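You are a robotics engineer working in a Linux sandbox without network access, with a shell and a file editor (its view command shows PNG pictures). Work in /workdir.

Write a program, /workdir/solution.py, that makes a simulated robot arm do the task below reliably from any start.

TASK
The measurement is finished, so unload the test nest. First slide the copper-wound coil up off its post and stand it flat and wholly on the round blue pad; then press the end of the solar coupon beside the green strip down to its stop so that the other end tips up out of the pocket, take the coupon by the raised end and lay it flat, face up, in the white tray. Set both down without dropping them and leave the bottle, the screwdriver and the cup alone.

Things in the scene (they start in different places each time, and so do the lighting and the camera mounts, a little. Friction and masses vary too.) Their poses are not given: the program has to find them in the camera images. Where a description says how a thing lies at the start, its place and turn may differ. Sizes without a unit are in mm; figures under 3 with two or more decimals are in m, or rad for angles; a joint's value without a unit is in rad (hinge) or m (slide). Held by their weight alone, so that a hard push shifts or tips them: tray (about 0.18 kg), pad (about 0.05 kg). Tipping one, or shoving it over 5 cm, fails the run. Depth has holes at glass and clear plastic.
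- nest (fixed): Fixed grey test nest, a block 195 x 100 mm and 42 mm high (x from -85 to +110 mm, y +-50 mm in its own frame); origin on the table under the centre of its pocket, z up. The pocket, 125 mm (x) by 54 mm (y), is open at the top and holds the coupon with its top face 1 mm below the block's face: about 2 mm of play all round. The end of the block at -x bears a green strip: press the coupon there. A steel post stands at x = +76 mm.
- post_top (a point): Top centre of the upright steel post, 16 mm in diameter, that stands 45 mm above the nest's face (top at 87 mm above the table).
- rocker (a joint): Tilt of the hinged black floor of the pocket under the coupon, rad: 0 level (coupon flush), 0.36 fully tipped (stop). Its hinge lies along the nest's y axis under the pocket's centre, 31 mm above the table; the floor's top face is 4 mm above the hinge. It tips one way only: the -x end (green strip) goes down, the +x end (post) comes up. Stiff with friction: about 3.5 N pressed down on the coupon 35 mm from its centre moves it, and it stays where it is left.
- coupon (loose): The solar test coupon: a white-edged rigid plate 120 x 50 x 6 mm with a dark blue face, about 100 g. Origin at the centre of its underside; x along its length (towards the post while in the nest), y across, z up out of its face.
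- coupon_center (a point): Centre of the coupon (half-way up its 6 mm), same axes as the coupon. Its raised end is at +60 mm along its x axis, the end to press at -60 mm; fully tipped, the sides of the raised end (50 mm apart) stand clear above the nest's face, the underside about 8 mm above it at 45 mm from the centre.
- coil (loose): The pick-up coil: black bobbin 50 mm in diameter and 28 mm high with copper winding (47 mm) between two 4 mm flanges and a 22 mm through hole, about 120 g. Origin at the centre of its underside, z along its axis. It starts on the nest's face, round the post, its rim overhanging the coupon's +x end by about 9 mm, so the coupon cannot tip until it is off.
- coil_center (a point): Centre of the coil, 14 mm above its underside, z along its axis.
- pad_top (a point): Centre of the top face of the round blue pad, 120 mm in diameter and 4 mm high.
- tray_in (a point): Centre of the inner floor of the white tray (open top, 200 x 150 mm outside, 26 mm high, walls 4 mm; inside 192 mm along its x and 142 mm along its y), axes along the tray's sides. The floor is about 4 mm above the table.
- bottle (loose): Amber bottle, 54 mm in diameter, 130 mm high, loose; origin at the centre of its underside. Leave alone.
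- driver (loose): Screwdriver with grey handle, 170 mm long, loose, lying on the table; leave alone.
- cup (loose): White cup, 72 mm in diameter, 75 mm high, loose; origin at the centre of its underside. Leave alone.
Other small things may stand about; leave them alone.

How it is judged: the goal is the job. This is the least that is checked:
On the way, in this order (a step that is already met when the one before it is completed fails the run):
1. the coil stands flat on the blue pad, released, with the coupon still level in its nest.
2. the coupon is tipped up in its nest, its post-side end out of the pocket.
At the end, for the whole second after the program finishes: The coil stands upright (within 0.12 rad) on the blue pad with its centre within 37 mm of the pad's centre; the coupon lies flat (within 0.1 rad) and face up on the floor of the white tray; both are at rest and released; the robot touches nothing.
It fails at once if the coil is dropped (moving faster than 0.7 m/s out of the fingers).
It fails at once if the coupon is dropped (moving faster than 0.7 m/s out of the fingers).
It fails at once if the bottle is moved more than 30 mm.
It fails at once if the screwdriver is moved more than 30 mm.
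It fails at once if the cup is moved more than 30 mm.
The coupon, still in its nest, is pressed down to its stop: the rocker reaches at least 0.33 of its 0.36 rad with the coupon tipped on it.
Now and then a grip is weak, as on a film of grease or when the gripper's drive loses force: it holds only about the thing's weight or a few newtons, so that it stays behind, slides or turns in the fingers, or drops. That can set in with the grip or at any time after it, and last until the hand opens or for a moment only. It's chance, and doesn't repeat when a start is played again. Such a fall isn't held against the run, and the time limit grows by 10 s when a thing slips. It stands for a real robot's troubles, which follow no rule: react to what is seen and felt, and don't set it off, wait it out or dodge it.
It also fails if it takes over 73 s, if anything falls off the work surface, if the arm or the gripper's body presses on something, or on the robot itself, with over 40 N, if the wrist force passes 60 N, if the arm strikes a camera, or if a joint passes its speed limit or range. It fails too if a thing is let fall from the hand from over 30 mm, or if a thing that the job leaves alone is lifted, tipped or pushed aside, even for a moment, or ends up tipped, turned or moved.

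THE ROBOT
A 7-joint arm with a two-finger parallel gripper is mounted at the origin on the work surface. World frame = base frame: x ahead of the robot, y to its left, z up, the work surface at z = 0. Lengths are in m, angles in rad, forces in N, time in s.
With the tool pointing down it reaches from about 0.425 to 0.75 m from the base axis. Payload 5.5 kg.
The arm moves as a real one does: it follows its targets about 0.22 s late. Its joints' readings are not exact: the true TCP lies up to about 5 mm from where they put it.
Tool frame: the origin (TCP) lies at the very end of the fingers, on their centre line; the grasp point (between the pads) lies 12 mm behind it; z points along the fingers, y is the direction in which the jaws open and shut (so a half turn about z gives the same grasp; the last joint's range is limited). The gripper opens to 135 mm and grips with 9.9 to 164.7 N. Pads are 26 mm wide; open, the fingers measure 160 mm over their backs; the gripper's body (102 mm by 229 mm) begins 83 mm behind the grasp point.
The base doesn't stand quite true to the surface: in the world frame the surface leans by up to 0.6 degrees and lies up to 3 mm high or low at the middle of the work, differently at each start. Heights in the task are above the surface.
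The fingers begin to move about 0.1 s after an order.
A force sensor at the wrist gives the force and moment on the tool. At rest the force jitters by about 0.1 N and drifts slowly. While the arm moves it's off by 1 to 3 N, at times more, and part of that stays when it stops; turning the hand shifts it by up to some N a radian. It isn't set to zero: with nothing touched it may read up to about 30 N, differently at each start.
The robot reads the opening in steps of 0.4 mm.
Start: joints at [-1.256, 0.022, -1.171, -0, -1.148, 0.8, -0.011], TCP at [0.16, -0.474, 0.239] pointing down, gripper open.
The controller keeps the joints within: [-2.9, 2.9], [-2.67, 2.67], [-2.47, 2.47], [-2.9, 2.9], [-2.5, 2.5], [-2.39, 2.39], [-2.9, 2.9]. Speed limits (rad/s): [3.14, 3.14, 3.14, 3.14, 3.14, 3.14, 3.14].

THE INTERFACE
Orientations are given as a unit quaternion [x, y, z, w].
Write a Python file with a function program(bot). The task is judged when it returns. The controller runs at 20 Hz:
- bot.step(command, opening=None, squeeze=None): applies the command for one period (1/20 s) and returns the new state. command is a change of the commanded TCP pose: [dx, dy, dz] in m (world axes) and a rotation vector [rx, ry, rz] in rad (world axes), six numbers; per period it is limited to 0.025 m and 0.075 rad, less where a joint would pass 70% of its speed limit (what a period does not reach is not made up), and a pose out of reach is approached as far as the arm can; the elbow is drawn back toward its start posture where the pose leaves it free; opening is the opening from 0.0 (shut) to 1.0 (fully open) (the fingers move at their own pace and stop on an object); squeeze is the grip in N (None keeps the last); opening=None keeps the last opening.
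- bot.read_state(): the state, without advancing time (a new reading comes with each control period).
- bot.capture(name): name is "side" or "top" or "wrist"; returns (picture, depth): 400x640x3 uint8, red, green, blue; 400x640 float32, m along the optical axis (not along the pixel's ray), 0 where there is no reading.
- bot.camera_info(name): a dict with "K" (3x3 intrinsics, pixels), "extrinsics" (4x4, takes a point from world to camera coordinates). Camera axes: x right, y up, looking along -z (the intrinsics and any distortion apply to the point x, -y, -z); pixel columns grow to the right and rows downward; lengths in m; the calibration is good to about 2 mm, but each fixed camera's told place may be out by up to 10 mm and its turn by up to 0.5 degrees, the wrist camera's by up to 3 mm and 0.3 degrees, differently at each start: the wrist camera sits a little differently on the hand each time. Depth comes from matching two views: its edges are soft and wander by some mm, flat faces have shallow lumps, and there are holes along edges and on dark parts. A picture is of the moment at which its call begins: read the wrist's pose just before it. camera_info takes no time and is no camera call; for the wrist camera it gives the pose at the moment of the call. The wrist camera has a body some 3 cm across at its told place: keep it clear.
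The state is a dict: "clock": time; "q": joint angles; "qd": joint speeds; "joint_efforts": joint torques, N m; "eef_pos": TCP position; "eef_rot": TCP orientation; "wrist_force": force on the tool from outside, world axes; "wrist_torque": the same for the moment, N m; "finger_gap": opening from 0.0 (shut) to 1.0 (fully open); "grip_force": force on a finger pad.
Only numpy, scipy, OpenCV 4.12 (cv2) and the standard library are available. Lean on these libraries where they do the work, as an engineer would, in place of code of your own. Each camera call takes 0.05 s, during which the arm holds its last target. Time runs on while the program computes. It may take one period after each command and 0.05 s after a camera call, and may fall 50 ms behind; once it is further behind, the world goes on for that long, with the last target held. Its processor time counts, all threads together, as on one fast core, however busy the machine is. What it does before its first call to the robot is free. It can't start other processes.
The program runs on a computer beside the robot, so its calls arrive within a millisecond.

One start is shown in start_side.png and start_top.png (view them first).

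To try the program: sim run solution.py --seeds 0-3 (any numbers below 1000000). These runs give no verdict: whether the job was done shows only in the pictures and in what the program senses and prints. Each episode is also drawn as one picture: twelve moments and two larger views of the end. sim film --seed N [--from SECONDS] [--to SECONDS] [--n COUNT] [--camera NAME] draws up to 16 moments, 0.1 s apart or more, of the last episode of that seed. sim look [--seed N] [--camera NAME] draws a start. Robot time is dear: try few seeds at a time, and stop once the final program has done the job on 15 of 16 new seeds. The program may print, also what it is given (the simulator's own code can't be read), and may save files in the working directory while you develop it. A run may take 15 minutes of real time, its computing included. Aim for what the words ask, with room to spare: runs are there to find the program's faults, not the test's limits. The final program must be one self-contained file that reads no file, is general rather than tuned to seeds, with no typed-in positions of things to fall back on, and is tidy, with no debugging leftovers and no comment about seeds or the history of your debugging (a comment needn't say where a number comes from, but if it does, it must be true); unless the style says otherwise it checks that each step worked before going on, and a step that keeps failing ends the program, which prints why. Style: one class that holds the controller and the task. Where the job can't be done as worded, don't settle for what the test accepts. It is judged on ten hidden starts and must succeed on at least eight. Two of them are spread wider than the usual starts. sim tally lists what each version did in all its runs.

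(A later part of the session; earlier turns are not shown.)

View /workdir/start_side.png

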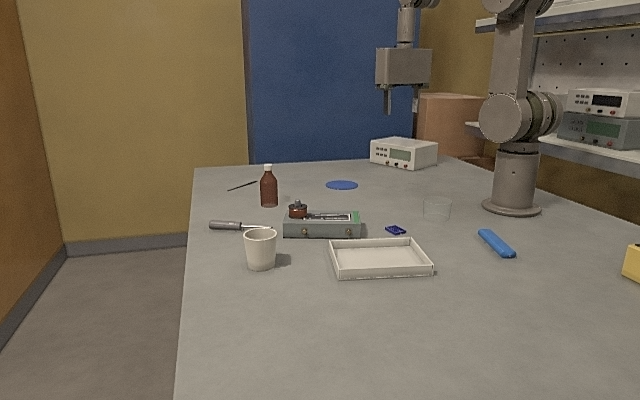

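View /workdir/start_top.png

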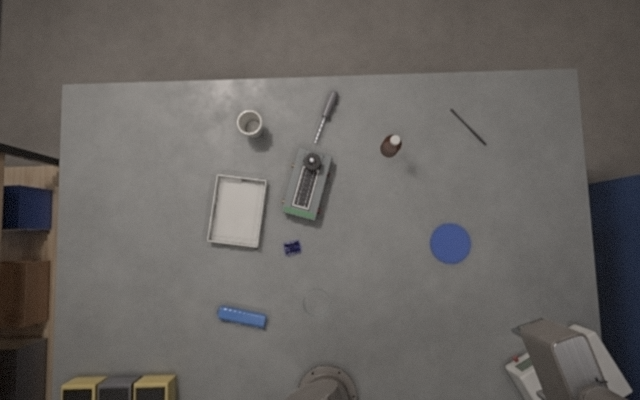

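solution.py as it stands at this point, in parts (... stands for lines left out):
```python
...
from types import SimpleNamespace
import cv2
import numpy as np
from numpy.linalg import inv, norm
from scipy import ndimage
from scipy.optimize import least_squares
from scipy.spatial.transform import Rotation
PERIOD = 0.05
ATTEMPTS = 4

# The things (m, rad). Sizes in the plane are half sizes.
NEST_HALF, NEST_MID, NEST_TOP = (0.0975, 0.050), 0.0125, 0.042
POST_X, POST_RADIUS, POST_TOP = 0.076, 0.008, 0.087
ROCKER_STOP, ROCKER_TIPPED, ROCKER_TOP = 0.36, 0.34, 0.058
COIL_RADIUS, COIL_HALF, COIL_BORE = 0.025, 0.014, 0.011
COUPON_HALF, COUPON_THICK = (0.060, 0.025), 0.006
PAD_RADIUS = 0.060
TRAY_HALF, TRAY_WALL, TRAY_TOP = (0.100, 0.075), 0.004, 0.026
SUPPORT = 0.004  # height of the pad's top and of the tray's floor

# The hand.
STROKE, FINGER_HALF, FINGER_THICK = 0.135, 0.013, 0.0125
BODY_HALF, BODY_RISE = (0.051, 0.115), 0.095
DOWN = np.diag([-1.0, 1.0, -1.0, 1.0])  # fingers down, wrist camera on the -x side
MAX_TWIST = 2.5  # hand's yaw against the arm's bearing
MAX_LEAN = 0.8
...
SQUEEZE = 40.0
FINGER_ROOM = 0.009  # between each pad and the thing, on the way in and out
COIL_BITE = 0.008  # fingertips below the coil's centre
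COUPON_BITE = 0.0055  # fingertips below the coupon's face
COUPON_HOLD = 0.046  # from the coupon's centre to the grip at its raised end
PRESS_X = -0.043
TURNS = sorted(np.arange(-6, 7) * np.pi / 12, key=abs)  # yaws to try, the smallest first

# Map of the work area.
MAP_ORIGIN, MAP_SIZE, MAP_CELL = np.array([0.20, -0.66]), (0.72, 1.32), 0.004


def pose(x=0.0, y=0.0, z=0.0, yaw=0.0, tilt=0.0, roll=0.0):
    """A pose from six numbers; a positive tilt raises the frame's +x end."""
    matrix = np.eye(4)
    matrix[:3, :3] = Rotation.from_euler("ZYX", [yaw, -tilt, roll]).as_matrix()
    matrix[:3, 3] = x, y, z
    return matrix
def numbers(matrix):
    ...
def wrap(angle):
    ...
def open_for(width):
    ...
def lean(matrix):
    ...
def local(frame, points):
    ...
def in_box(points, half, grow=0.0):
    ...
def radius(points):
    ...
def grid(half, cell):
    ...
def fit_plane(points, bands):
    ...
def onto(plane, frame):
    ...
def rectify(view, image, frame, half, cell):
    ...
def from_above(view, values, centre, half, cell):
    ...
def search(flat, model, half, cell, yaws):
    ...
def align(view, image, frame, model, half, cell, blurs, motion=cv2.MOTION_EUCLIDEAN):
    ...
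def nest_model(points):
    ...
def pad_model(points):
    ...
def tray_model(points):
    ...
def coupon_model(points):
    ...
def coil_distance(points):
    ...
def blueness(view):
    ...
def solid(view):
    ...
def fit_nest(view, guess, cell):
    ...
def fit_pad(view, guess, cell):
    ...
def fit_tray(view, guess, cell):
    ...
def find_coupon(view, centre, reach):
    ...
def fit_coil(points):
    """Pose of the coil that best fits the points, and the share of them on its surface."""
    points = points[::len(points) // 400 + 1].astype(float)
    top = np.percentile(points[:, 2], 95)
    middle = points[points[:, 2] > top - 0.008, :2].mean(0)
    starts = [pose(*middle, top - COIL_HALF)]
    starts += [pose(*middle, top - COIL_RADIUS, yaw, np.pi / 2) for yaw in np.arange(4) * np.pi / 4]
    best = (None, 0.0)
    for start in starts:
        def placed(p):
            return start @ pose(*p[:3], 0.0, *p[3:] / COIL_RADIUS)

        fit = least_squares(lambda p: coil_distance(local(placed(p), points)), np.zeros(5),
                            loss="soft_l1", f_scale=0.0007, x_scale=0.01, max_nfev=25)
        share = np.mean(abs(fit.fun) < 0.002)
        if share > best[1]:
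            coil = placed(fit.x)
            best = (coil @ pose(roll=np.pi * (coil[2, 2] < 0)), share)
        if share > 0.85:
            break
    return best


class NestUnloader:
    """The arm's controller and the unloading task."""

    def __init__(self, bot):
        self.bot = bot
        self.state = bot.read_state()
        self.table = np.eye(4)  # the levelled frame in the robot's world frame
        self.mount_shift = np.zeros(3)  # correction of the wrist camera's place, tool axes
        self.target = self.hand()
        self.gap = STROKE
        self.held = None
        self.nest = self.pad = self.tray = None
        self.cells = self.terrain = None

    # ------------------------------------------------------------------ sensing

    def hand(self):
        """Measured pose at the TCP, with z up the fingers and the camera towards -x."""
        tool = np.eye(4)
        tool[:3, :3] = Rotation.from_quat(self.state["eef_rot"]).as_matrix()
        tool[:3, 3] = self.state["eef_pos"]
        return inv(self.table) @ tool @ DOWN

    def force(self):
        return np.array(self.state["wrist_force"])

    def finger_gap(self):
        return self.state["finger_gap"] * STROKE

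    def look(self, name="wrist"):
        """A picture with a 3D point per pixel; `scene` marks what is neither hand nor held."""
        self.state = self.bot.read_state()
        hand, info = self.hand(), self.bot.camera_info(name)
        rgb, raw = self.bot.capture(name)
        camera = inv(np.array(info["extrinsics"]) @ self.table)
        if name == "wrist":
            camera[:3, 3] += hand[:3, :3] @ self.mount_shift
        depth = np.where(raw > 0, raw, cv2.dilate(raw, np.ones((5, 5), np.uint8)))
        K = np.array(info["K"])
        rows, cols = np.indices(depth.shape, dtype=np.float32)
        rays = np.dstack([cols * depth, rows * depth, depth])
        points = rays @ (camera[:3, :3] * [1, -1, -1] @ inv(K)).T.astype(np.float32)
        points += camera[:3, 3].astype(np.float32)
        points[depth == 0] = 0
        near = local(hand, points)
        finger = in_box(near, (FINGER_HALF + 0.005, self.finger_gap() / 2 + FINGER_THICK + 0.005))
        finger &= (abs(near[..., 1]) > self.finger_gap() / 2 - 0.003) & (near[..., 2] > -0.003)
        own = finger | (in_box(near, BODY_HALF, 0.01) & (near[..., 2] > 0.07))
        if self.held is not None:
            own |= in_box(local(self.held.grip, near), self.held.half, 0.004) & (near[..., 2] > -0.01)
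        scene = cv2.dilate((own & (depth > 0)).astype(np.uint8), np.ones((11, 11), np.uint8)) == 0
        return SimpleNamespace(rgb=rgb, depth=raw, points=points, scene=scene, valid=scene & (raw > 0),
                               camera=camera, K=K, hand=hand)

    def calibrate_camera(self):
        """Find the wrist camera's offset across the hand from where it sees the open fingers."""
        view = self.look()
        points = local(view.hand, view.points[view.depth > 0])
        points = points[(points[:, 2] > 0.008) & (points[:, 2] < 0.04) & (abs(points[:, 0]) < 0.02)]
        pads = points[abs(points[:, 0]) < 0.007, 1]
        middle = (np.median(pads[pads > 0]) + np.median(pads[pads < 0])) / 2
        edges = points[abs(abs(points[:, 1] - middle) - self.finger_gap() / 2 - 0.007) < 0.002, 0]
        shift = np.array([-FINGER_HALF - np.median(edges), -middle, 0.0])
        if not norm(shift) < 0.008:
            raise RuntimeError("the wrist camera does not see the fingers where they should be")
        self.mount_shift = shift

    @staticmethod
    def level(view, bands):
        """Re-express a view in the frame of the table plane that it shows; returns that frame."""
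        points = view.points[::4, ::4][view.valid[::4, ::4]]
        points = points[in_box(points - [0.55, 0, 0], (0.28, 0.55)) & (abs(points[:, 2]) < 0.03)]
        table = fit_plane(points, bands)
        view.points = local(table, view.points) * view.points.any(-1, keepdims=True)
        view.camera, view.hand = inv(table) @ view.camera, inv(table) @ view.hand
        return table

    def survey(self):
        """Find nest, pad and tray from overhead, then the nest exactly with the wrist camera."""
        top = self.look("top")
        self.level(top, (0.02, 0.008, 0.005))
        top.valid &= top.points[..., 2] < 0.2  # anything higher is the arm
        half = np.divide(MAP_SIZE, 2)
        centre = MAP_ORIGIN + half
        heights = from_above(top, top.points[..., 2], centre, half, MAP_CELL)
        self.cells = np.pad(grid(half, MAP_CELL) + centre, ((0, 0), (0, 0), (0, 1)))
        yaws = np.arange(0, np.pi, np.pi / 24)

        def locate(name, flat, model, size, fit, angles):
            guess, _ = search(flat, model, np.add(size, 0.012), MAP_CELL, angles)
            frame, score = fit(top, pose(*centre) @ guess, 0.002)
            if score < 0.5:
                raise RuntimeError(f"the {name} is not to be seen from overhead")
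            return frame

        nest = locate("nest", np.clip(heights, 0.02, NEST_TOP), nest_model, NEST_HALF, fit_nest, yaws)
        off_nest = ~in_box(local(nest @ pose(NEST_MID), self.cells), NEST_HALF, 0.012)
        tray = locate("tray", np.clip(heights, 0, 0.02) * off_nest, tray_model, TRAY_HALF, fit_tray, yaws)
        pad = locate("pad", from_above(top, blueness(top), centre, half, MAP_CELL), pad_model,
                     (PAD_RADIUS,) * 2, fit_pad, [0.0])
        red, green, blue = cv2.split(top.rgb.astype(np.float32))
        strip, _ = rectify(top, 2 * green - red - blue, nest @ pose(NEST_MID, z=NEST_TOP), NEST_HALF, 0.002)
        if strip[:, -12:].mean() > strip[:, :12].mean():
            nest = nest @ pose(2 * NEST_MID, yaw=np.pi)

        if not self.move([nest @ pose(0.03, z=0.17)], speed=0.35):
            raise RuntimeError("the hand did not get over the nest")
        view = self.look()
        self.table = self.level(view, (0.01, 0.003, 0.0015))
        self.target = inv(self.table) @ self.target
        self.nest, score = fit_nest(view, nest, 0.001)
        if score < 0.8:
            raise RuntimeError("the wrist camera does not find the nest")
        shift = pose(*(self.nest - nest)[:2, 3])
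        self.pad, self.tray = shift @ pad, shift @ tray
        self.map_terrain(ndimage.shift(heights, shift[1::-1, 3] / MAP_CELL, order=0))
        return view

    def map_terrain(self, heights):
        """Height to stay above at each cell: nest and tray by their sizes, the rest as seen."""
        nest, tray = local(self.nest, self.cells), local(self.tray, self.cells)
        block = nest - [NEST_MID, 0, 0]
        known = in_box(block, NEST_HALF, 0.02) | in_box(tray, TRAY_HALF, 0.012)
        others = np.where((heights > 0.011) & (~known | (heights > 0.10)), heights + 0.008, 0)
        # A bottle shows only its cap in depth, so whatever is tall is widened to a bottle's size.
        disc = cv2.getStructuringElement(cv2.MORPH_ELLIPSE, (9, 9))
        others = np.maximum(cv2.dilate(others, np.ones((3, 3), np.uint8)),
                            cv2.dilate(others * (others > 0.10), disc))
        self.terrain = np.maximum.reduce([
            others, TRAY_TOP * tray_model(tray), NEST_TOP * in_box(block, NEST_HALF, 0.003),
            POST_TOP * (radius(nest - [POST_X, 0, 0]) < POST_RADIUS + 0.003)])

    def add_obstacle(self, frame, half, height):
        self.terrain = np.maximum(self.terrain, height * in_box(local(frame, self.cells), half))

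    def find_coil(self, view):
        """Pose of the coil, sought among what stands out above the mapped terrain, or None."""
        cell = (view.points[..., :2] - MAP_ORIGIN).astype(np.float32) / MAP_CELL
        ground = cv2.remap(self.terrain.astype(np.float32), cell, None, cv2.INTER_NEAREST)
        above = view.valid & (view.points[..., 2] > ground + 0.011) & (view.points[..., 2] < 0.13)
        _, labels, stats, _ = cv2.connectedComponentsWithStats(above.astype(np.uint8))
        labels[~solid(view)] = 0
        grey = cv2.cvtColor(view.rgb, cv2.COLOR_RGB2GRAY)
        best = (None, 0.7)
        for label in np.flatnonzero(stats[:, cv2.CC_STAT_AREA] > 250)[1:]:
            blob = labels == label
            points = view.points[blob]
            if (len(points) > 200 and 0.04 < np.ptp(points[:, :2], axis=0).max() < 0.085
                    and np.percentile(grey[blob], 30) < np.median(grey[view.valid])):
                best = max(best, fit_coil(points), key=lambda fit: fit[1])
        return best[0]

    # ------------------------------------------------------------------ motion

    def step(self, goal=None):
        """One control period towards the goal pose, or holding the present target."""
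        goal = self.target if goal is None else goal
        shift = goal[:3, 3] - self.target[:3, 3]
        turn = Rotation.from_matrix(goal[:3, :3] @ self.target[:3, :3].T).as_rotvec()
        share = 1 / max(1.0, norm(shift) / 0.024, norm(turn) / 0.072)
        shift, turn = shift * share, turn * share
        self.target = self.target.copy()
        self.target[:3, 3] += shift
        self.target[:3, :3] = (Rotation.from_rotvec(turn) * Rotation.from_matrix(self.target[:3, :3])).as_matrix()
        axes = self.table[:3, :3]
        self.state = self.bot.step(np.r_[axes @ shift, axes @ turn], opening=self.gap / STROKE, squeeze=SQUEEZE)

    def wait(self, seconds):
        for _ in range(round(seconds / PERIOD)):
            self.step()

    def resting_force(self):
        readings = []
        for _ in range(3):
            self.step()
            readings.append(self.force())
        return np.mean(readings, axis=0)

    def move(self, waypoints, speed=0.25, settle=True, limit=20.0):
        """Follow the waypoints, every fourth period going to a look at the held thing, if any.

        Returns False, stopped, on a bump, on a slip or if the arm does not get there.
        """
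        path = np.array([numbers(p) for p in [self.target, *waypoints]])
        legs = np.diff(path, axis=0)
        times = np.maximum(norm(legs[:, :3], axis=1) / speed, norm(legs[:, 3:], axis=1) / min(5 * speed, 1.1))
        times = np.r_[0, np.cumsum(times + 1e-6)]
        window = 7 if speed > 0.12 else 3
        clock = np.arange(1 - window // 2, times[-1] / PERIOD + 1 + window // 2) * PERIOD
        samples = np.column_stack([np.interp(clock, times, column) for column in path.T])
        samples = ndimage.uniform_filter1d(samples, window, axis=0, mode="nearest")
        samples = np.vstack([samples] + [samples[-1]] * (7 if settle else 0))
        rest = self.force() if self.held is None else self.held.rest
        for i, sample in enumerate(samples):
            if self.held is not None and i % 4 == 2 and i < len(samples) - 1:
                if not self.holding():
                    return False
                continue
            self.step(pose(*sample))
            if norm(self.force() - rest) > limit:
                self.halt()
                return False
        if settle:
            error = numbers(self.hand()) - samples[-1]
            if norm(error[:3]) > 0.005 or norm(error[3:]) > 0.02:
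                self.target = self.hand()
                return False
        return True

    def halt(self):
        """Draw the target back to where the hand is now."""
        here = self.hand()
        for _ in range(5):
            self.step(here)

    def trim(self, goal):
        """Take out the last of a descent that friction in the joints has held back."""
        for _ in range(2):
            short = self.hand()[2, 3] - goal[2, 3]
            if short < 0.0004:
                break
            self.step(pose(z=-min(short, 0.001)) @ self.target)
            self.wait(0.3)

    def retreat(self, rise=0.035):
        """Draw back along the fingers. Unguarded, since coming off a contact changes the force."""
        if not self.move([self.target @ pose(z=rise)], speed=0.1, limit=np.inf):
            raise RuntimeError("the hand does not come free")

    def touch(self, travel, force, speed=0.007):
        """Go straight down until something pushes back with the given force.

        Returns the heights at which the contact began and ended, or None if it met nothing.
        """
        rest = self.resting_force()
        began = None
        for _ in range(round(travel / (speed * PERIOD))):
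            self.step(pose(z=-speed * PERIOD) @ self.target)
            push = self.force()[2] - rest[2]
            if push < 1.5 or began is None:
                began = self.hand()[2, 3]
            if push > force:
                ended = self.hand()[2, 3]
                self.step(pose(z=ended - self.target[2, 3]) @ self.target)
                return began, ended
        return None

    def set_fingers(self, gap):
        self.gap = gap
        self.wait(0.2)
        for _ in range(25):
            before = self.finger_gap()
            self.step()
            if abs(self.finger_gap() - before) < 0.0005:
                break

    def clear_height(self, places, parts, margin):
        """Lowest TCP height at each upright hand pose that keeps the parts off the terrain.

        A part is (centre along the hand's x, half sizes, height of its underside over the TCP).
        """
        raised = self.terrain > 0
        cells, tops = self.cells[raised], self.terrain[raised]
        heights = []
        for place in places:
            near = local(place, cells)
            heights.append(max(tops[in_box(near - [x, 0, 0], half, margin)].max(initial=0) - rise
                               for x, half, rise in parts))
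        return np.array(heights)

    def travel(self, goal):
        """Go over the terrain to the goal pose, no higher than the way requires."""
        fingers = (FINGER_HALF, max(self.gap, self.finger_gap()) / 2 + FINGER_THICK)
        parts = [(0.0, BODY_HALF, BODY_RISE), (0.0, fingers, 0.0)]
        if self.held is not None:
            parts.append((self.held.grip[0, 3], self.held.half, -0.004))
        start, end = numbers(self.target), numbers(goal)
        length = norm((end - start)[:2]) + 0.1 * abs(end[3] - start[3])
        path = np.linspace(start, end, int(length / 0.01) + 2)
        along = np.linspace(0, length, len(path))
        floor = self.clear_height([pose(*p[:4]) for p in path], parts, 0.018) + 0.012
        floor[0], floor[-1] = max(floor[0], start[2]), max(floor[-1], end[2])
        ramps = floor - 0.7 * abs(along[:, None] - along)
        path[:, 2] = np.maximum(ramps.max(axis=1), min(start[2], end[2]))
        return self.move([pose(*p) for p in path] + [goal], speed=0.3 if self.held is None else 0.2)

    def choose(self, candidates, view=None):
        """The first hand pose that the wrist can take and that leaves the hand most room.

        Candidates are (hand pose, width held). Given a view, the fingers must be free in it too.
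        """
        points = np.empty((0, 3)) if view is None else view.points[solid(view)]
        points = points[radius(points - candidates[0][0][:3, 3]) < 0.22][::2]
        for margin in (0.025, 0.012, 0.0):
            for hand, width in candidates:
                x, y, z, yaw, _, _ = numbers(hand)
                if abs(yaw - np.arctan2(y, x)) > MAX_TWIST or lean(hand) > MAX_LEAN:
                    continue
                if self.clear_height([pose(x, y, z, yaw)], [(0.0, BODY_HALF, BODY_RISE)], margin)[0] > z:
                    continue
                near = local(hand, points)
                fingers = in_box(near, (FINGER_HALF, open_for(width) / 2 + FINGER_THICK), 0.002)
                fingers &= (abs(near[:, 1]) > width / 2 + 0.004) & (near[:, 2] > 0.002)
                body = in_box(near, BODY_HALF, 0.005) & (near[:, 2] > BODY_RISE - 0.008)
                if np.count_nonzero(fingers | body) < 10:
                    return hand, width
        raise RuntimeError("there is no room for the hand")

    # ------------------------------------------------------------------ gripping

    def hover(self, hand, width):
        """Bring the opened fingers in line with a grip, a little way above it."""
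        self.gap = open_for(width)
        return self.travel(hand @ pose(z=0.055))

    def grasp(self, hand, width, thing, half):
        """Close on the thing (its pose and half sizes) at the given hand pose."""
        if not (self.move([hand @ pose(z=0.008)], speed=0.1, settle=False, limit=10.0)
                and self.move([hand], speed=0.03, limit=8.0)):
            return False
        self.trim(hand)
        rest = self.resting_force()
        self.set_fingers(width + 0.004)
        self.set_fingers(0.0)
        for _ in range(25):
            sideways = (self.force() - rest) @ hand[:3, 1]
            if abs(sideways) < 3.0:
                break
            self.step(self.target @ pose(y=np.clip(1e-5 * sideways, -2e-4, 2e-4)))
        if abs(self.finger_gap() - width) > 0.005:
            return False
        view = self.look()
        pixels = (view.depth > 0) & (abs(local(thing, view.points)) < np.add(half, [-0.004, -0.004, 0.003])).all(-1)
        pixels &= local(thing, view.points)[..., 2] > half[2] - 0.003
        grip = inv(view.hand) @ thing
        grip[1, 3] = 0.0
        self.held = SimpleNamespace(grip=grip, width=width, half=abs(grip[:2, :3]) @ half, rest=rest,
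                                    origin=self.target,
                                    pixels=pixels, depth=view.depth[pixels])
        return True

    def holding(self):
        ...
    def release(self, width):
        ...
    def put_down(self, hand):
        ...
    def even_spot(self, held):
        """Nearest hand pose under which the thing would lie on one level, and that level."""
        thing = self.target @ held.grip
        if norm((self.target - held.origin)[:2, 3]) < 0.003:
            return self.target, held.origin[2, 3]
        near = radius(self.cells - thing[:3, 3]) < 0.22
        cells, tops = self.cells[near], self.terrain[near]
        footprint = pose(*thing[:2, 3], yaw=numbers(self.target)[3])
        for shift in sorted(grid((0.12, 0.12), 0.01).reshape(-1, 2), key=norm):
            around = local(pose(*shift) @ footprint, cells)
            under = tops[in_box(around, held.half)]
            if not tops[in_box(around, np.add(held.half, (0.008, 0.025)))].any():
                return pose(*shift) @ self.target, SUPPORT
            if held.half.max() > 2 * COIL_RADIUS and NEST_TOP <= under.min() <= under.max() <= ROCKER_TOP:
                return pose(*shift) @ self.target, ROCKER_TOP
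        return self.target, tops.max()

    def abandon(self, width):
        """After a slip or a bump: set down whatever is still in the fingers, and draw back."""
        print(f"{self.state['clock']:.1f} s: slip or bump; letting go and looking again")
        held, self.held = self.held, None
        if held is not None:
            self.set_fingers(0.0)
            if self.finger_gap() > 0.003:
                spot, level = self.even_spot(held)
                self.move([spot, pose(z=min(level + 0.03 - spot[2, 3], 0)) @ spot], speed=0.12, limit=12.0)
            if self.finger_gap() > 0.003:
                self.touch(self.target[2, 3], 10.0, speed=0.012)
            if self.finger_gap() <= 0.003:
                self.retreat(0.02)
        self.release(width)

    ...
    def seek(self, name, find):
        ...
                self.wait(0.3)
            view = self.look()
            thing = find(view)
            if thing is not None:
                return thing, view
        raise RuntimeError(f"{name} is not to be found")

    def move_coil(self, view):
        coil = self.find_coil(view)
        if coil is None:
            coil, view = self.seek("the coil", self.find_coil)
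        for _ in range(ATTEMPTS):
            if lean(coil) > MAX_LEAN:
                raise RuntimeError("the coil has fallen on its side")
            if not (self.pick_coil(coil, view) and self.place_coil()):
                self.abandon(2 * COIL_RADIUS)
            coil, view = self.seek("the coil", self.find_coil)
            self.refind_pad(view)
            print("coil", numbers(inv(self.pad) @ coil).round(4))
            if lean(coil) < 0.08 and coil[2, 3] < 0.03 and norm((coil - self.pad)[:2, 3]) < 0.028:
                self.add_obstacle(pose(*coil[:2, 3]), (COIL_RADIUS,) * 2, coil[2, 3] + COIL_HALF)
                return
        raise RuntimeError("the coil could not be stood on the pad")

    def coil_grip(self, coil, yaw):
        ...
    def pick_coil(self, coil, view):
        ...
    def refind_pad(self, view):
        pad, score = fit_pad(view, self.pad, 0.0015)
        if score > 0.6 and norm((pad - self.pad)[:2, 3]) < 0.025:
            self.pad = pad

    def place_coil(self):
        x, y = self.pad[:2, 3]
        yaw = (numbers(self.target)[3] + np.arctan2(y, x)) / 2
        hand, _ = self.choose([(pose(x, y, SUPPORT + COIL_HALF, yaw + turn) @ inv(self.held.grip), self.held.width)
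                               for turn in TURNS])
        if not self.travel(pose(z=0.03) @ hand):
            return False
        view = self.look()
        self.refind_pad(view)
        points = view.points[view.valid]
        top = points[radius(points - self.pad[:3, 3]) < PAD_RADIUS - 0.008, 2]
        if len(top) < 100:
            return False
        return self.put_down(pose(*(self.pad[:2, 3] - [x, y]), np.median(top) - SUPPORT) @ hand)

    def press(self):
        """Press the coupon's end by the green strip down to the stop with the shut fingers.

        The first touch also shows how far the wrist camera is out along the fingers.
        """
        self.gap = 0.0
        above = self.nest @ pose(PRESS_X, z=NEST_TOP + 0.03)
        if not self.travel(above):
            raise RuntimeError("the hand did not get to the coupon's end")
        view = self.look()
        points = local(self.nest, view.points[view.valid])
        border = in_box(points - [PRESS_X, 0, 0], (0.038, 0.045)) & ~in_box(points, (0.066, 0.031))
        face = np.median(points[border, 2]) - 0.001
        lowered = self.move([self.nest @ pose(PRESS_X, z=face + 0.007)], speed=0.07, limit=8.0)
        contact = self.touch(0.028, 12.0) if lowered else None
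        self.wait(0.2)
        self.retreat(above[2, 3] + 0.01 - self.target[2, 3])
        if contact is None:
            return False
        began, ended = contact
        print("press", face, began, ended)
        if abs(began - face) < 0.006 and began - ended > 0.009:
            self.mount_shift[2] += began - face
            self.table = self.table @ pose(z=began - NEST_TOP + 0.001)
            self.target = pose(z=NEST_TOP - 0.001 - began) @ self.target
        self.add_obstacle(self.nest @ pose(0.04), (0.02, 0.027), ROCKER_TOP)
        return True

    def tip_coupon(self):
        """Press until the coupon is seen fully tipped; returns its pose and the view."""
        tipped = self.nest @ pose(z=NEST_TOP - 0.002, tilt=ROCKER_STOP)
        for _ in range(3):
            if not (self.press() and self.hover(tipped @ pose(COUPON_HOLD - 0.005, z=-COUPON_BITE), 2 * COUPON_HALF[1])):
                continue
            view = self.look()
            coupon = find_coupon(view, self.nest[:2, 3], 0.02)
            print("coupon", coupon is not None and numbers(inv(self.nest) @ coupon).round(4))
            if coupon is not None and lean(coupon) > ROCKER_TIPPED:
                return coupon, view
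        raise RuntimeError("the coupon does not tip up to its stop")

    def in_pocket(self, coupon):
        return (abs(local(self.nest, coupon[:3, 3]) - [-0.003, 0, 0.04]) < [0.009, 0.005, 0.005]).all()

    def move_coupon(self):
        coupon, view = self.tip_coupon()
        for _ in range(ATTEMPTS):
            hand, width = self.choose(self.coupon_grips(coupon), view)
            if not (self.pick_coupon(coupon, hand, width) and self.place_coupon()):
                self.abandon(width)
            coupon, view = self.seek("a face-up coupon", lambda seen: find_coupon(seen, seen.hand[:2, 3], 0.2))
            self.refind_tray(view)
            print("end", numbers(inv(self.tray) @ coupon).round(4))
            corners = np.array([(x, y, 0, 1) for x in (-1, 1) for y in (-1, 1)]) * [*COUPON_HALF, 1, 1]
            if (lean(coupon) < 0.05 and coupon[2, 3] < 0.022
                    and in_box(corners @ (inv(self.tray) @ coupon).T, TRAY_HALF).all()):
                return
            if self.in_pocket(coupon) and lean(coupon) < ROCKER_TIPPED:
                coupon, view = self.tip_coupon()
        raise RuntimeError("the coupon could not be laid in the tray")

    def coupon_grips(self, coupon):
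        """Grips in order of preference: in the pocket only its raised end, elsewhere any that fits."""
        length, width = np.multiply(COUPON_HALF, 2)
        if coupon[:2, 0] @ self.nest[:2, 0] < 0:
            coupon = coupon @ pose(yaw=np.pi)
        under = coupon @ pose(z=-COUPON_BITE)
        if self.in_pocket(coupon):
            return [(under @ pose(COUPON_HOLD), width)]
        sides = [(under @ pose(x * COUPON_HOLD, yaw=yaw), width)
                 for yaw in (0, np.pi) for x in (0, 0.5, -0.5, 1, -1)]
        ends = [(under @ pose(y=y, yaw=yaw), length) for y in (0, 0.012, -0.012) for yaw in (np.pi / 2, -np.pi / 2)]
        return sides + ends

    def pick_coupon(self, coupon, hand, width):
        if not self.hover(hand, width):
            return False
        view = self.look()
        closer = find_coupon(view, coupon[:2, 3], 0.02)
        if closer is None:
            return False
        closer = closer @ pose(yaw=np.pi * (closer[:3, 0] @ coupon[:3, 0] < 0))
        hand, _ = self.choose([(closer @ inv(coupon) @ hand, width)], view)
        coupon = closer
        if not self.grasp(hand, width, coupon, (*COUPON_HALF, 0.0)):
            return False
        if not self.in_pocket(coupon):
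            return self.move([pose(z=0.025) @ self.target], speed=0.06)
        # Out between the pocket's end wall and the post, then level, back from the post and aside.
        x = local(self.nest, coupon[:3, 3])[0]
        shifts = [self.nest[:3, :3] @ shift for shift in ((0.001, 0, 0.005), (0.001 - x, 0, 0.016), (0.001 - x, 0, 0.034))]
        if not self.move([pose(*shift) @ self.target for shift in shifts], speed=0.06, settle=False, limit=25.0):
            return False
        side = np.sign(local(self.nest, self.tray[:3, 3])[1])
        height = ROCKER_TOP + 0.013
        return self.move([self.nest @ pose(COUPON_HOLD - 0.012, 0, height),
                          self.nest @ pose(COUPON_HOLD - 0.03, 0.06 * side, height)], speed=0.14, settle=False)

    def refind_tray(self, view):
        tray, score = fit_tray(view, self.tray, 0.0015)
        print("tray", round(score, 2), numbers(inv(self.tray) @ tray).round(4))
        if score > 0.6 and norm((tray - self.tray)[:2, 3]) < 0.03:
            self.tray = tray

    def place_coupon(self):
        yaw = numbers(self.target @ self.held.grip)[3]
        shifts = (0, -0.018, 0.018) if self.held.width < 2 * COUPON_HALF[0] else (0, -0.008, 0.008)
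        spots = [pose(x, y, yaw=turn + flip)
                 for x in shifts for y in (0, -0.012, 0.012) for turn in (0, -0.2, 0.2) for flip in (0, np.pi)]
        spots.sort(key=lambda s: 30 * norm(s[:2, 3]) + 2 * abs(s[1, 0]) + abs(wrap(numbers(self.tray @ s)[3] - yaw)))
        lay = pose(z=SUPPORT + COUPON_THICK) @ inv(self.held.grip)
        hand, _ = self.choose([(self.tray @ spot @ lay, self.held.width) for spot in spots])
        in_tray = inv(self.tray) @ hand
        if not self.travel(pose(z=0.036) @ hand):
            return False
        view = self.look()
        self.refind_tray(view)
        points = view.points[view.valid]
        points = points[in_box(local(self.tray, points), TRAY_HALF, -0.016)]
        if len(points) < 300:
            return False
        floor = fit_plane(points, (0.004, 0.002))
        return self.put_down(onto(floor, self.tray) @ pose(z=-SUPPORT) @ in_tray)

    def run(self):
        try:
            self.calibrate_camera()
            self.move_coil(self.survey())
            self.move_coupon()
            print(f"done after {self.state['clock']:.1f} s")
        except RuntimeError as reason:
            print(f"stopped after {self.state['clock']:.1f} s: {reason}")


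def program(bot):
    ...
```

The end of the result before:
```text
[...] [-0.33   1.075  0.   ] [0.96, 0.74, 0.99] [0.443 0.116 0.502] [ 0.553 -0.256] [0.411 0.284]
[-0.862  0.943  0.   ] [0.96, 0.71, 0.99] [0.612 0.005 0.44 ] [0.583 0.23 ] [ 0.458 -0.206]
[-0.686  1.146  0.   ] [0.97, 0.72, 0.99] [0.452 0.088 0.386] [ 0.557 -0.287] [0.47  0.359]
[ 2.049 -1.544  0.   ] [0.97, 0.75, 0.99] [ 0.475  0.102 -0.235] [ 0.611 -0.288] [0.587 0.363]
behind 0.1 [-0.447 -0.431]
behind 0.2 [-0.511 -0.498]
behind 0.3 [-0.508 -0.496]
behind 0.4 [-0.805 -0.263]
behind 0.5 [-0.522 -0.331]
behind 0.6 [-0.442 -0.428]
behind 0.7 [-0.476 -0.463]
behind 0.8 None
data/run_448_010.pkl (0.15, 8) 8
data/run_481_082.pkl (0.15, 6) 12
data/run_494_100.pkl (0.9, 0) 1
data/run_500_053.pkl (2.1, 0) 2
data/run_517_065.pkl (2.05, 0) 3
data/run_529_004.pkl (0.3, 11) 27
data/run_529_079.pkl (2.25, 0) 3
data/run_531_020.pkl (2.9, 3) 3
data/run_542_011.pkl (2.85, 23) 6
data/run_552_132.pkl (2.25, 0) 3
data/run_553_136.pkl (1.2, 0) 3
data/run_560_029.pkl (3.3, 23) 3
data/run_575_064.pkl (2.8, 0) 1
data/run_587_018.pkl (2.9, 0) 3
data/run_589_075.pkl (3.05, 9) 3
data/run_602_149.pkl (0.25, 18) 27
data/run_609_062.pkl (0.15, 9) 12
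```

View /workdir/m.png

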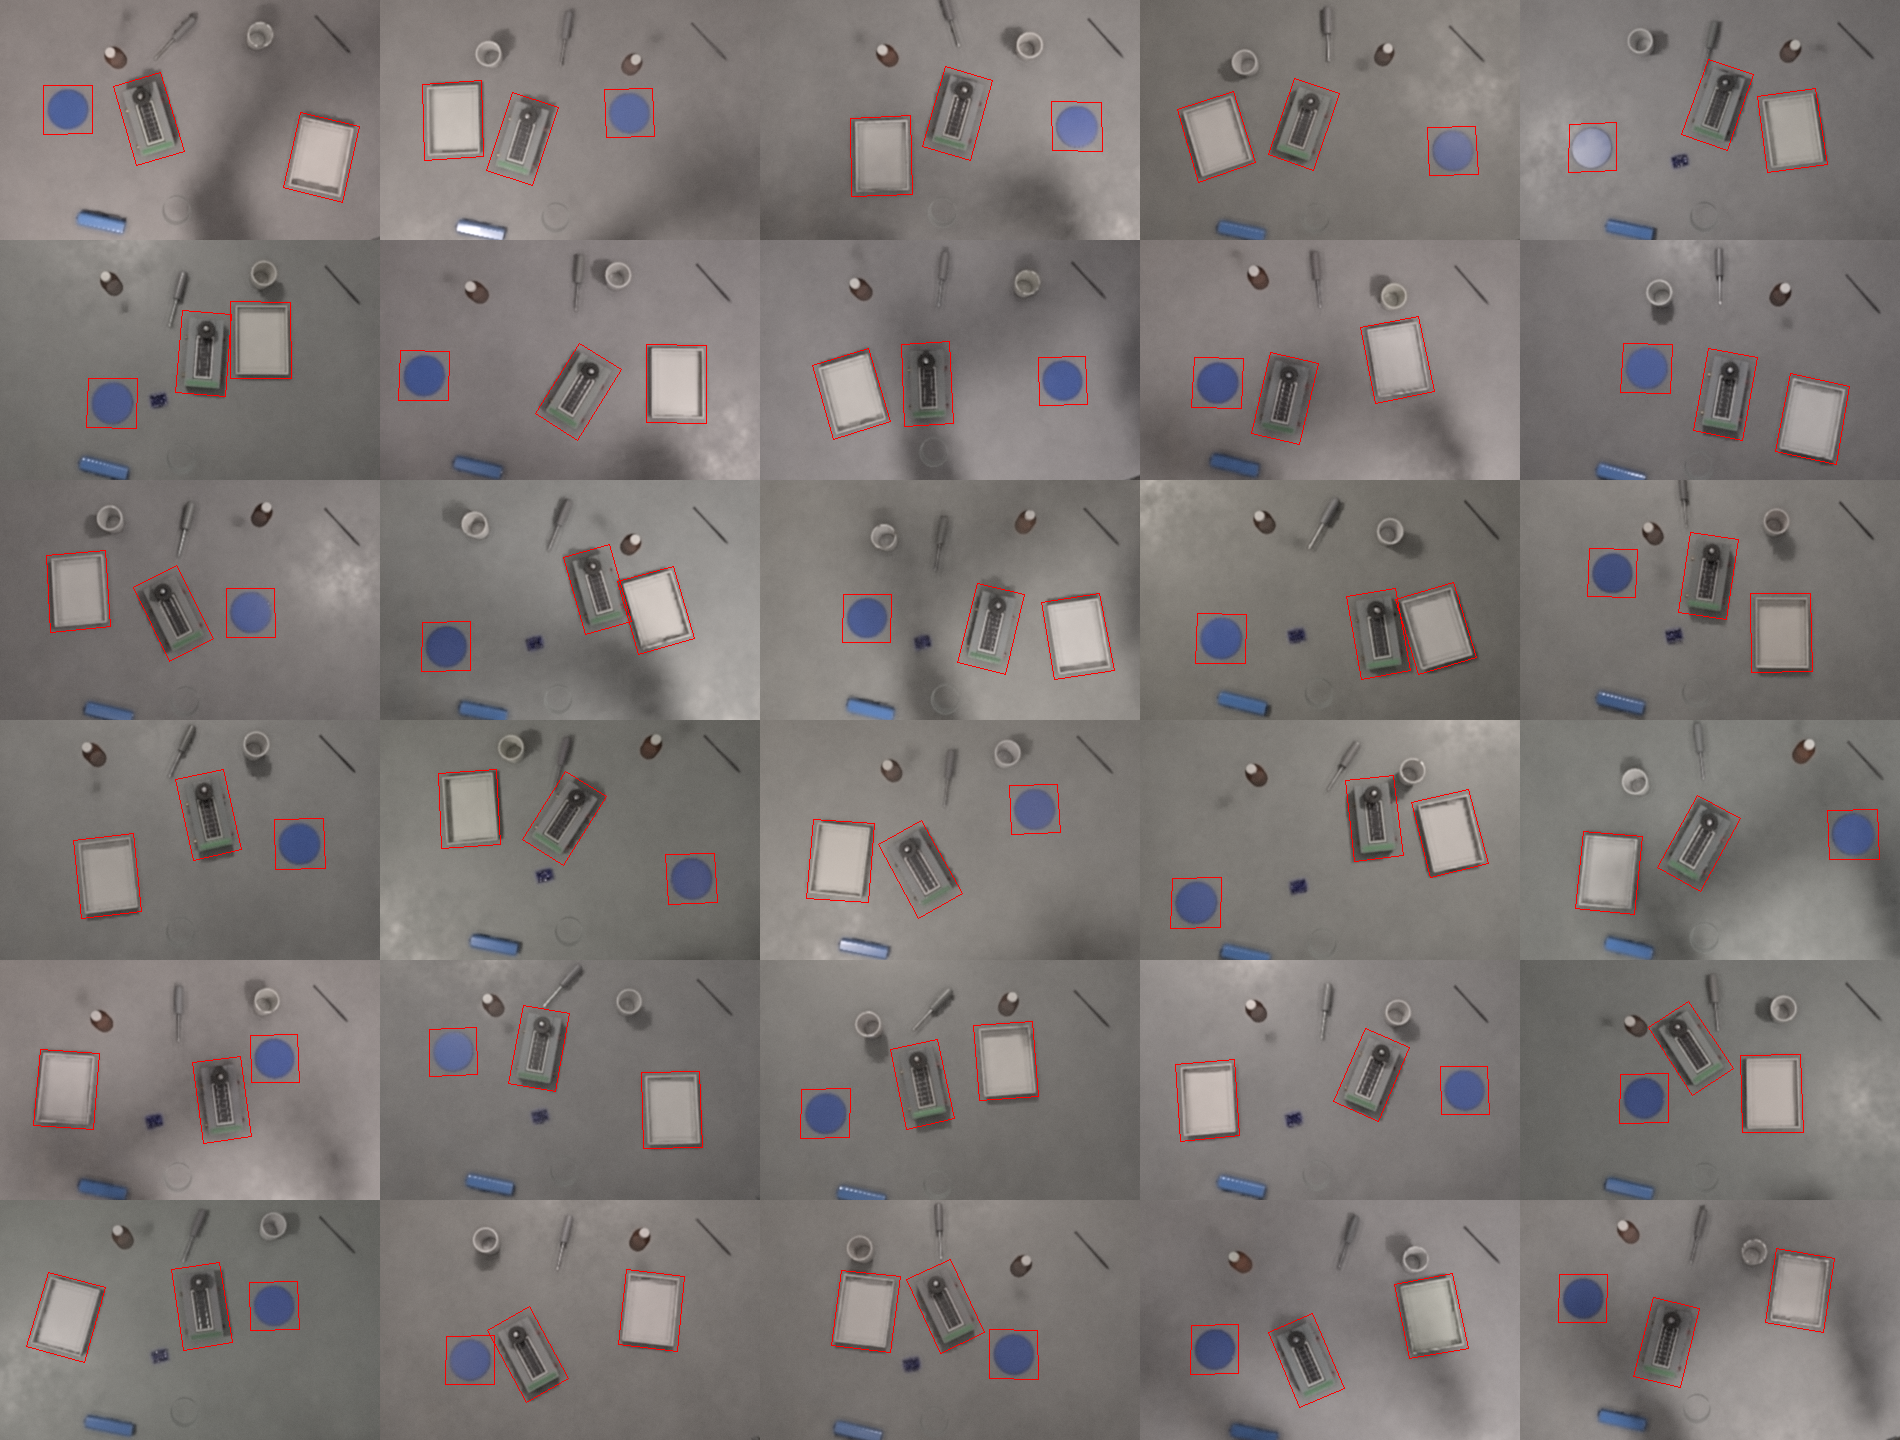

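```bash
cd /workdir; python3 - <<'E'
import re
s=open('solution.py').read()
def rep(a,b):
    global s
    assert s.count(a)>=1,a
    s=s.replace(a,b)
def between(a,b,new):
    global s
    i=s.index(a);j=s.index(b,i);s=s[:i]+new+s[j:]
rep("if score < 0.5:","if score < 0.4:")
between("    def clear_height(","    # ------------------------------------------------------------------ gripping",'''    def travel(self, goal):
        """Go over the terrain to the goal pose, no higher than the way requires."""
        # Parts that must pass: centre along the hand's x, half sizes, underside above the TCP.
        fingers = (FINGER_HALF, max(self.gap, self.finger_gap()) / 2 + FINGER_THICK)
        parts = [(0.0, BODY_HALF, BODY_RISE), (0.0, fingers, 0.0)]
        if self.held is not None:
            parts.append((self.held.grip[0, 3], self.held.half, -0.006))
        raised = self.terrain > 0
        cells, tops = self.cells[raised], self.terrain[raised]

        def clear_height(place):
            near = local(pose(*place[:4]), cells)
            return 0.012 + max(tops[in_box(near - [x, 0, 0], half, 0.018)].max(initial=0) - rise
                               for x, half, rise in parts)

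        start, end = numbers(self.target), numbers(goal)
        length = norm((end - start)[:2]) + 0.1 * abs(end[3] - start[3])
        path = np.linspace(start, end, int(length / 0.01) + 2)
        along = np.linspace(0, length, len(path))
        floor = np.array([clear_height(place) for place in path])
        floor[0], floor[-1] = max(floor[0], start[2]), max(floor[-1], end[2])
        ramps = floor - 0.7 * abs(along[:, None] - along)
        path[:, 2] = np.maximum(ramps.max(axis=1), min(start[2], end[2]))
        return self.move([pose(*p) for p in path] + [goal], speed=0.3 if self.held is None else 0.2)

    def choose(self, candidates, view=None):
        """The first candidate that the wrist can take, with as much room for the hand as can be had.

        Candidates are (hand pose, width held). Given a view, the fingers must be free in it too.
        """
        tops = np.c_[self.cells[self.terrain > 0, :2], self.terrain[self.terrain > 0]]
        points = np.empty((0, 3)) if view is None else view.points[solid(view)]
        points = points[radius(points - candidates[0][0][:3, 3]) < 0.22][::2]
        for margin in (0.025, 0.012, 0.0, -TERRAIN_ALLOWANCE):
            for hand, width in candidates:
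                x, y, _, yaw, _, _ = numbers(hand)
                if abs(yaw - np.arctan2(y, x)) > MAX_TWIST or lean(hand) > MAX_LEAN:
                    continue
                near = local(hand, tops)
                if np.any(in_box(near, BODY_HALF, margin) & (near[:, 2] > BODY_RISE - min(margin, 0))):
                    continue
                near = local(hand, points)
                fingers = in_box(near, (FINGER_HALF, open_for(width) / 2 + FINGER_THICK), 0.002)
                fingers &= (abs(near[:, 1]) > width / 2 + 0.004) & (near[:, 2] > 0.003)
                body = in_box(near, BODY_HALF) & (near[:, 2] > BODY_RISE - 0.003)
                if np.count_nonzero(fingers | body) < 10:
                    return hand, width
        raise RuntimeError("there is no room for the hand")

''')
rep("heights + 0.008, 0)","heights + TERRAIN_ALLOWANCE, 0)")
rep("(0.72, 1.32), 0.004\n","(0.72, 1.32), 0.004\nTERRAIN_ALLOWANCE = 0.008  # added to heights that only the overhead camera has measured\n")
rep('''"""Nearest hand pose under which the thing would lie on one level, and that level."""''','''"""Nearest hand pose under which the thing would lie on one level, and that level's height.

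        That is the table or the tray's floor, for the coupon also the nest's top, or the very
        place it was taken from.
        """''')
rep("return self.target, held.origin[2, 3]","return self.target, self.target[2, 3]")
rep("10.0, speed=0.012)","10.0, speed=0.014)")
rep("""        above = self.nest @ pose(PRESS_X, z=NEST_TOP + 0.03)
""","""        hand, _ = self.choose([(self.nest @ pose(PRESS_X, z=NEST_TOP - 0.014, yaw=yaw), 0.0)
                               for yaw in (0, np.pi / 2, -np.pi / 2)])
        above = pose(z=0.044) @ hand
""")
rep("""        face = np.median(points[border, 2]) - 0.001
        lowered = self.move([self.nest @ pose(PRESS_X, z=face + 0.007)], speed=0.07, limit=8.0)
""","""        if np.count_nonzero(border) < 100:
            raise RuntimeError("the nest's face is not to be seen")
        face = np.median(points[border, 2]) - (NEST_TOP - COUPON_TOP)
        lowered = self.move([pose(z=face + 0.007 - above[2, 3]) @ above], speed=0.07, limit=8.0)
""")
rep("pose(z=began - NEST_TOP + 0.001)","pose(z=began - COUPON_TOP)")
rep("pose(z=NEST_TOP - 0.001 - began)","pose(z=COUPON_TOP - began)")
rep("COUPON_HALF, COUPON_THICK = (0.060, 0.025), 0.006\n","COUPON_HALF, COUPON_THICK, COUPON_TOP = (0.060, 0.025), 0.006, 0.041\n")
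between("        tipped = self.nest @ pose(z=NEST_TOP - 0.002","            view = self.look()\n            coupon = find_coupon(view, self.nest",'''        tipped = self.nest @ pose(-0.006, z=COUPON_TOP - 0.002, tilt=ROCKER_STOP)
        hand = tipped @ pose(COUPON_HOLD, z=-COUPON_BITE)
        for _ in range(ATTEMPTS):
            if not (self.press() and self.hover(hand, 2 * COUPON_HALF[1])):
                continue
''')
between("        # Out between the pocket","    def refind_tray",'''        # Up between the pocket's end wall and the post, then level and back from the post.
        forward = 0.001 - local(self.nest, coupon[:3, 3])[0]
        path = [pose(*self.nest[:3, :3] @ (x, 0, z)) @ self.target
                for x, z in ((0.001, 0.005), (forward, 0.016), (forward, 0.034))]
        level = [self.nest @ pose(COUPON_HOLD - back, z=ROCKER_TOP + 0.018) for back in (0.012, 0.034)]
        return (self.move(path, speed=0.06, settle=False, limit=25.0)
                and self.move(level, speed=0.14, settle=False, limit=25.0))

''')
rep("[:2, 3]) < 0.028:","[:2, 3]) < 0.025:")
rep("""            corners = np.array([(x, y, 0, 1) for x in (-1, 1) for y in (-1, 1)]) * [*COUPON_HALF, 1, 1]
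            if (lean(coupon) < 0.05 and coupon[2, 3] < 0.022
                    and in_box(corners @ (inv(self.tray) @ coupon).T, TRAY_HALF).all()):
                return
""","""            if self.in_tray(coupon):
                return
""")
rep("""    def move_coupon(self):
""","""    def in_tray(self, coupon):
        corners = np.array([(x, y, 0, 1) for x in (-1, 1) for y in (-1, 1)]) * [*COUPON_HALF, 1, 1]
        inside = in_box(corners @ (inv(self.tray) @ coupon).T, TRAY_HALF).all()
        return inside and lean(coupon) < 0.05 and coupon[2, 3] < TRAY_TOP - 0.004

    def move_coupon(self):
        \"\"\"Tip the coupon up and lay it in the tray, picking it up again wherever it slips.\"\"\"
""")
rep("""    def move_coil(self, view):
""","""    def move_coil(self, view):
        \"\"\"Stand the coil on the pad, picking it up again wherever it slips.\"\"\"
""")
rep("        in_tray = inv(self.tray) @ hand\n","        from_tray = inv(self.tray) @ hand\n")
rep("@ in_tray)","@ from_tray)")
rep("""        pixels = (view.depth > 0) & (abs(local(thing, view.points)) < np.add(half, [-0.004, -0.004, 0.003])).all(-1)
        pixels &= local(thing, view.points)[..., 2] > half[2] - 0.003
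""","""        points = local(thing, view.points)
        pixels = (view.depth > 0) & in_box(points, half, -0.004) & (abs(points[..., 2] - half[2]) < 0.003)
""")
rep("""        self.held = SimpleNamespace(grip=grip, width=width, half=abs(grip[:2, :3]) @ half, rest=rest,
                                    origin=self.target,
                                    pixels""","""        self.held = SimpleNamespace(grip=grip, width=width, half=abs(grip[:2, :3]) @ half, rest=rest,
                                    origin=self.target, pixels""")
rep("        for _ in range(25):\n            sideways","        for _ in range(25):  # give way sideways until the fingers no longer push the thing\n            sideways")
rep("""        hand, _ = self.choose([(pose(x, y, SUPPORT + COIL_HALF, yaw + turn) @ inv(self.held.grip), self.held.width)
                               for turn in TURNS])
""","""        spots = [pose(x, y, SUPPORT + COIL_HALF, yaw + turn) for turn in TURNS]
        hand, _ = self.choose([(spot @ inv(self.held.grip), self.held.width) for spot in spots])
""")
rep("""        spots.sort(key=lambda s: 30 * norm(s[:2, 3]) + 2 * abs(s[1, 0]) + abs(wrap(numbers(self.tray @ s)[3] - yaw)))
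""","""        # Best is the tray's middle, square to its sides, with the least turn of the hand.
        spots.sort(key=lambda spot: 30 * norm(spot[:2, 3]) + 2 * abs(spot[1, 0])
                   + abs(wrap(numbers(self.tray @ spot)[3] - yaw)))
""")
rep("""        ends = [(under @ pose(y=y, yaw=yaw), length) for y in (0, 0.012, -0.012) for yaw in (np.pi / 2, -np.pi / 2)]
""","""        ends = [(under @ pose(y=y, yaw=yaw), length)
                for y in (0, 0.012, -0.012) for yaw in (np.pi / 2, -np.pi / 2)]
""")
s=re.sub(r'\n +print\("(coil|press|coupon|end|tray)",.*','',s)
rep("""            self.move_coil(self.survey())
""","""            self.move_coil(self.survey())
            print(f"{self.state['clock']:.1f} s: the coil stands on the pad")
""")
rep('''print(f"done after {self.state['clock']:.1f} s")''','''print(f"{self.state['clock']:.1f} s: the coupon lies in the tray")''')
rep('''print(f"stopped after {self.state['clock']:.1f} s: {reason}")''','''print(f"{self.state['clock']:.1f} s: stopped, {reason}")''')
open('solution.py','w').write(s)
h=open('harness.txt').read()
h=h.replace("    try: u.run()","""    sk=u.seek
    def seek(name,find):
        r=sk(name,find); print('seen',name,(numbers(inv(u.pad if name=='the coil' else u.tray)@r[0])*1e3).round().tolist()); return r
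    u.seek=seek
    try: u.run()""").replace("print('log',tag)","print('log',tag,'dz',round(u.mount_shift[2]*1e3,1),'min q2,q3',np.min([l[0]['q'][1:3] for l in t.log],0).round(2))")
open('harness.txt','w').write(h)
E
cat solution.py harness.txt > dev.py; for s in 108 111 113 117 124 129; do sim run dev.py --seeds $s | grep -v -e printed -e drawn -e '^1 run'; done
```

```text
seed 108: ran (34.13 s, 0.73 s of it while the program computed)
  peaks (forces smoothed over 0.04 s; joint_speed as a share of its limit): {'wrist_N': 18.07, 'joint_speed': 0.26}
    seen the coil [-1.0, -1.0, 18.0, 0.0, 4.0, -1.0]
    13.5 s: the coil stands on the pad
    seen a face-up coupon [1.0, 0.0, 10.0, -2.0, -3.0, -8.0]
    32.3 s: the coupon lies in the tray
    log 455_044 dz 2.4 min q2,q3 [-0.55 -2.04]
seed 111: ran (36.63 s, 0.72 s of it while the program computed)
  peaks (forces smoothed over 0.04 s; joint_speed as a share of its limit): {'wrist_N': 16.98, 'joint_speed': 0.25}
    seen the coil [-1.0, -2.0, 16.0, 0.0, -1.0, -10.0]
    15.1 s: the coil stands on the pad
    seen a face-up coupon [-0.0, -0.0, 10.0, -4.0, 3.0, -3.0]
    34.8 s: the coupon lies in the tray
    log 569_099 dz -1.1 min q2,q3 [-0.11 -1.69]
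seed 113: ran (53.95 s, 1.05 s of it while the program computed)
  peaks (forces smoothed over 0.04 s; joint_speed as a share of its limit): {'wrist_N': 19.45, 'joint_speed': 0.36}
    seen the coil [1.0, 1.0, 15.0, 0.0, -6.0, -2.0]
    14.8 s: the coil stands on the pad
    27.2 s: slip or bump; letting go and looking again
    seen a face-up coupon [49.0, 251.0, 41.0, 2784.0, -133.0, -1.0]
    seen a face-up coupon [0.0, -0.0, 11.0, 4.0, 1.0, 5.0]
    52.1 s: the coupon lies in the tray
    log 455_107 dz -1.1 min q2,q3 [-0.5 -2. ]
seed 117: ran (37.63 s, 0.82 s of it while the program computed)
  peaks (forces smoothed over 0.04 s; joint_speed as a share of its limit): {'wrist_N': 17.71, 'joint_speed': 0.27}
    seen the coil [2.0, 3.0, 14.0, 0.0, -14.0, -3.0]
    15.9 s: the coil stands on the pad
    seen a face-up coupon [0.0, -1.0, 11.0, 11.0, 1.0, 1.0]
    35.8 s: the coupon lies in the tray
    log 609_129 dz 2.0 min q2,q3 [-0.05 -1.58]
seed 124: ran (34.4 s, 0.75 s of it while the program computed)
  peaks (forces smoothed over 0.04 s; joint_speed as a share of its limit): {'wrist_N': 18.89, 'joint_speed': 0.26}
    seen the coil [1.0, -0.0, 18.0, -0.0, -0.0, -5.0]
    14.0 s: the coil stands on the pad
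    seen a face-up coupon [-1.0, -0.0, 9.0, -2.0, 0.0, 6.0]
    32.6 s: the coupon lies in the tray
    log 623_054 dz 2.4 min q2,q3 [-0.14 -1.53]
seed 129: ran (35.76 s, 0.71 s of it while the program computed)
  peaks (forces smoothed over 0.04 s; joint_speed as a share of its limit): {'wrist_N': 18.27, 'joint_speed': 0.3}
    seen the coil [2.0, -1.0, 17.0, 0.0, 4.0, -11.0]
    13.9 s: the coil stands on the pad
    seen a face-up coupon [0.0, -0.0, 10.0, -1.0, 3.0, 2.0]
    34.0 s: the coupon lies in the tray
    log 430_079 dz -0.1 min q2,q3 [-0.61 -2.08]
```

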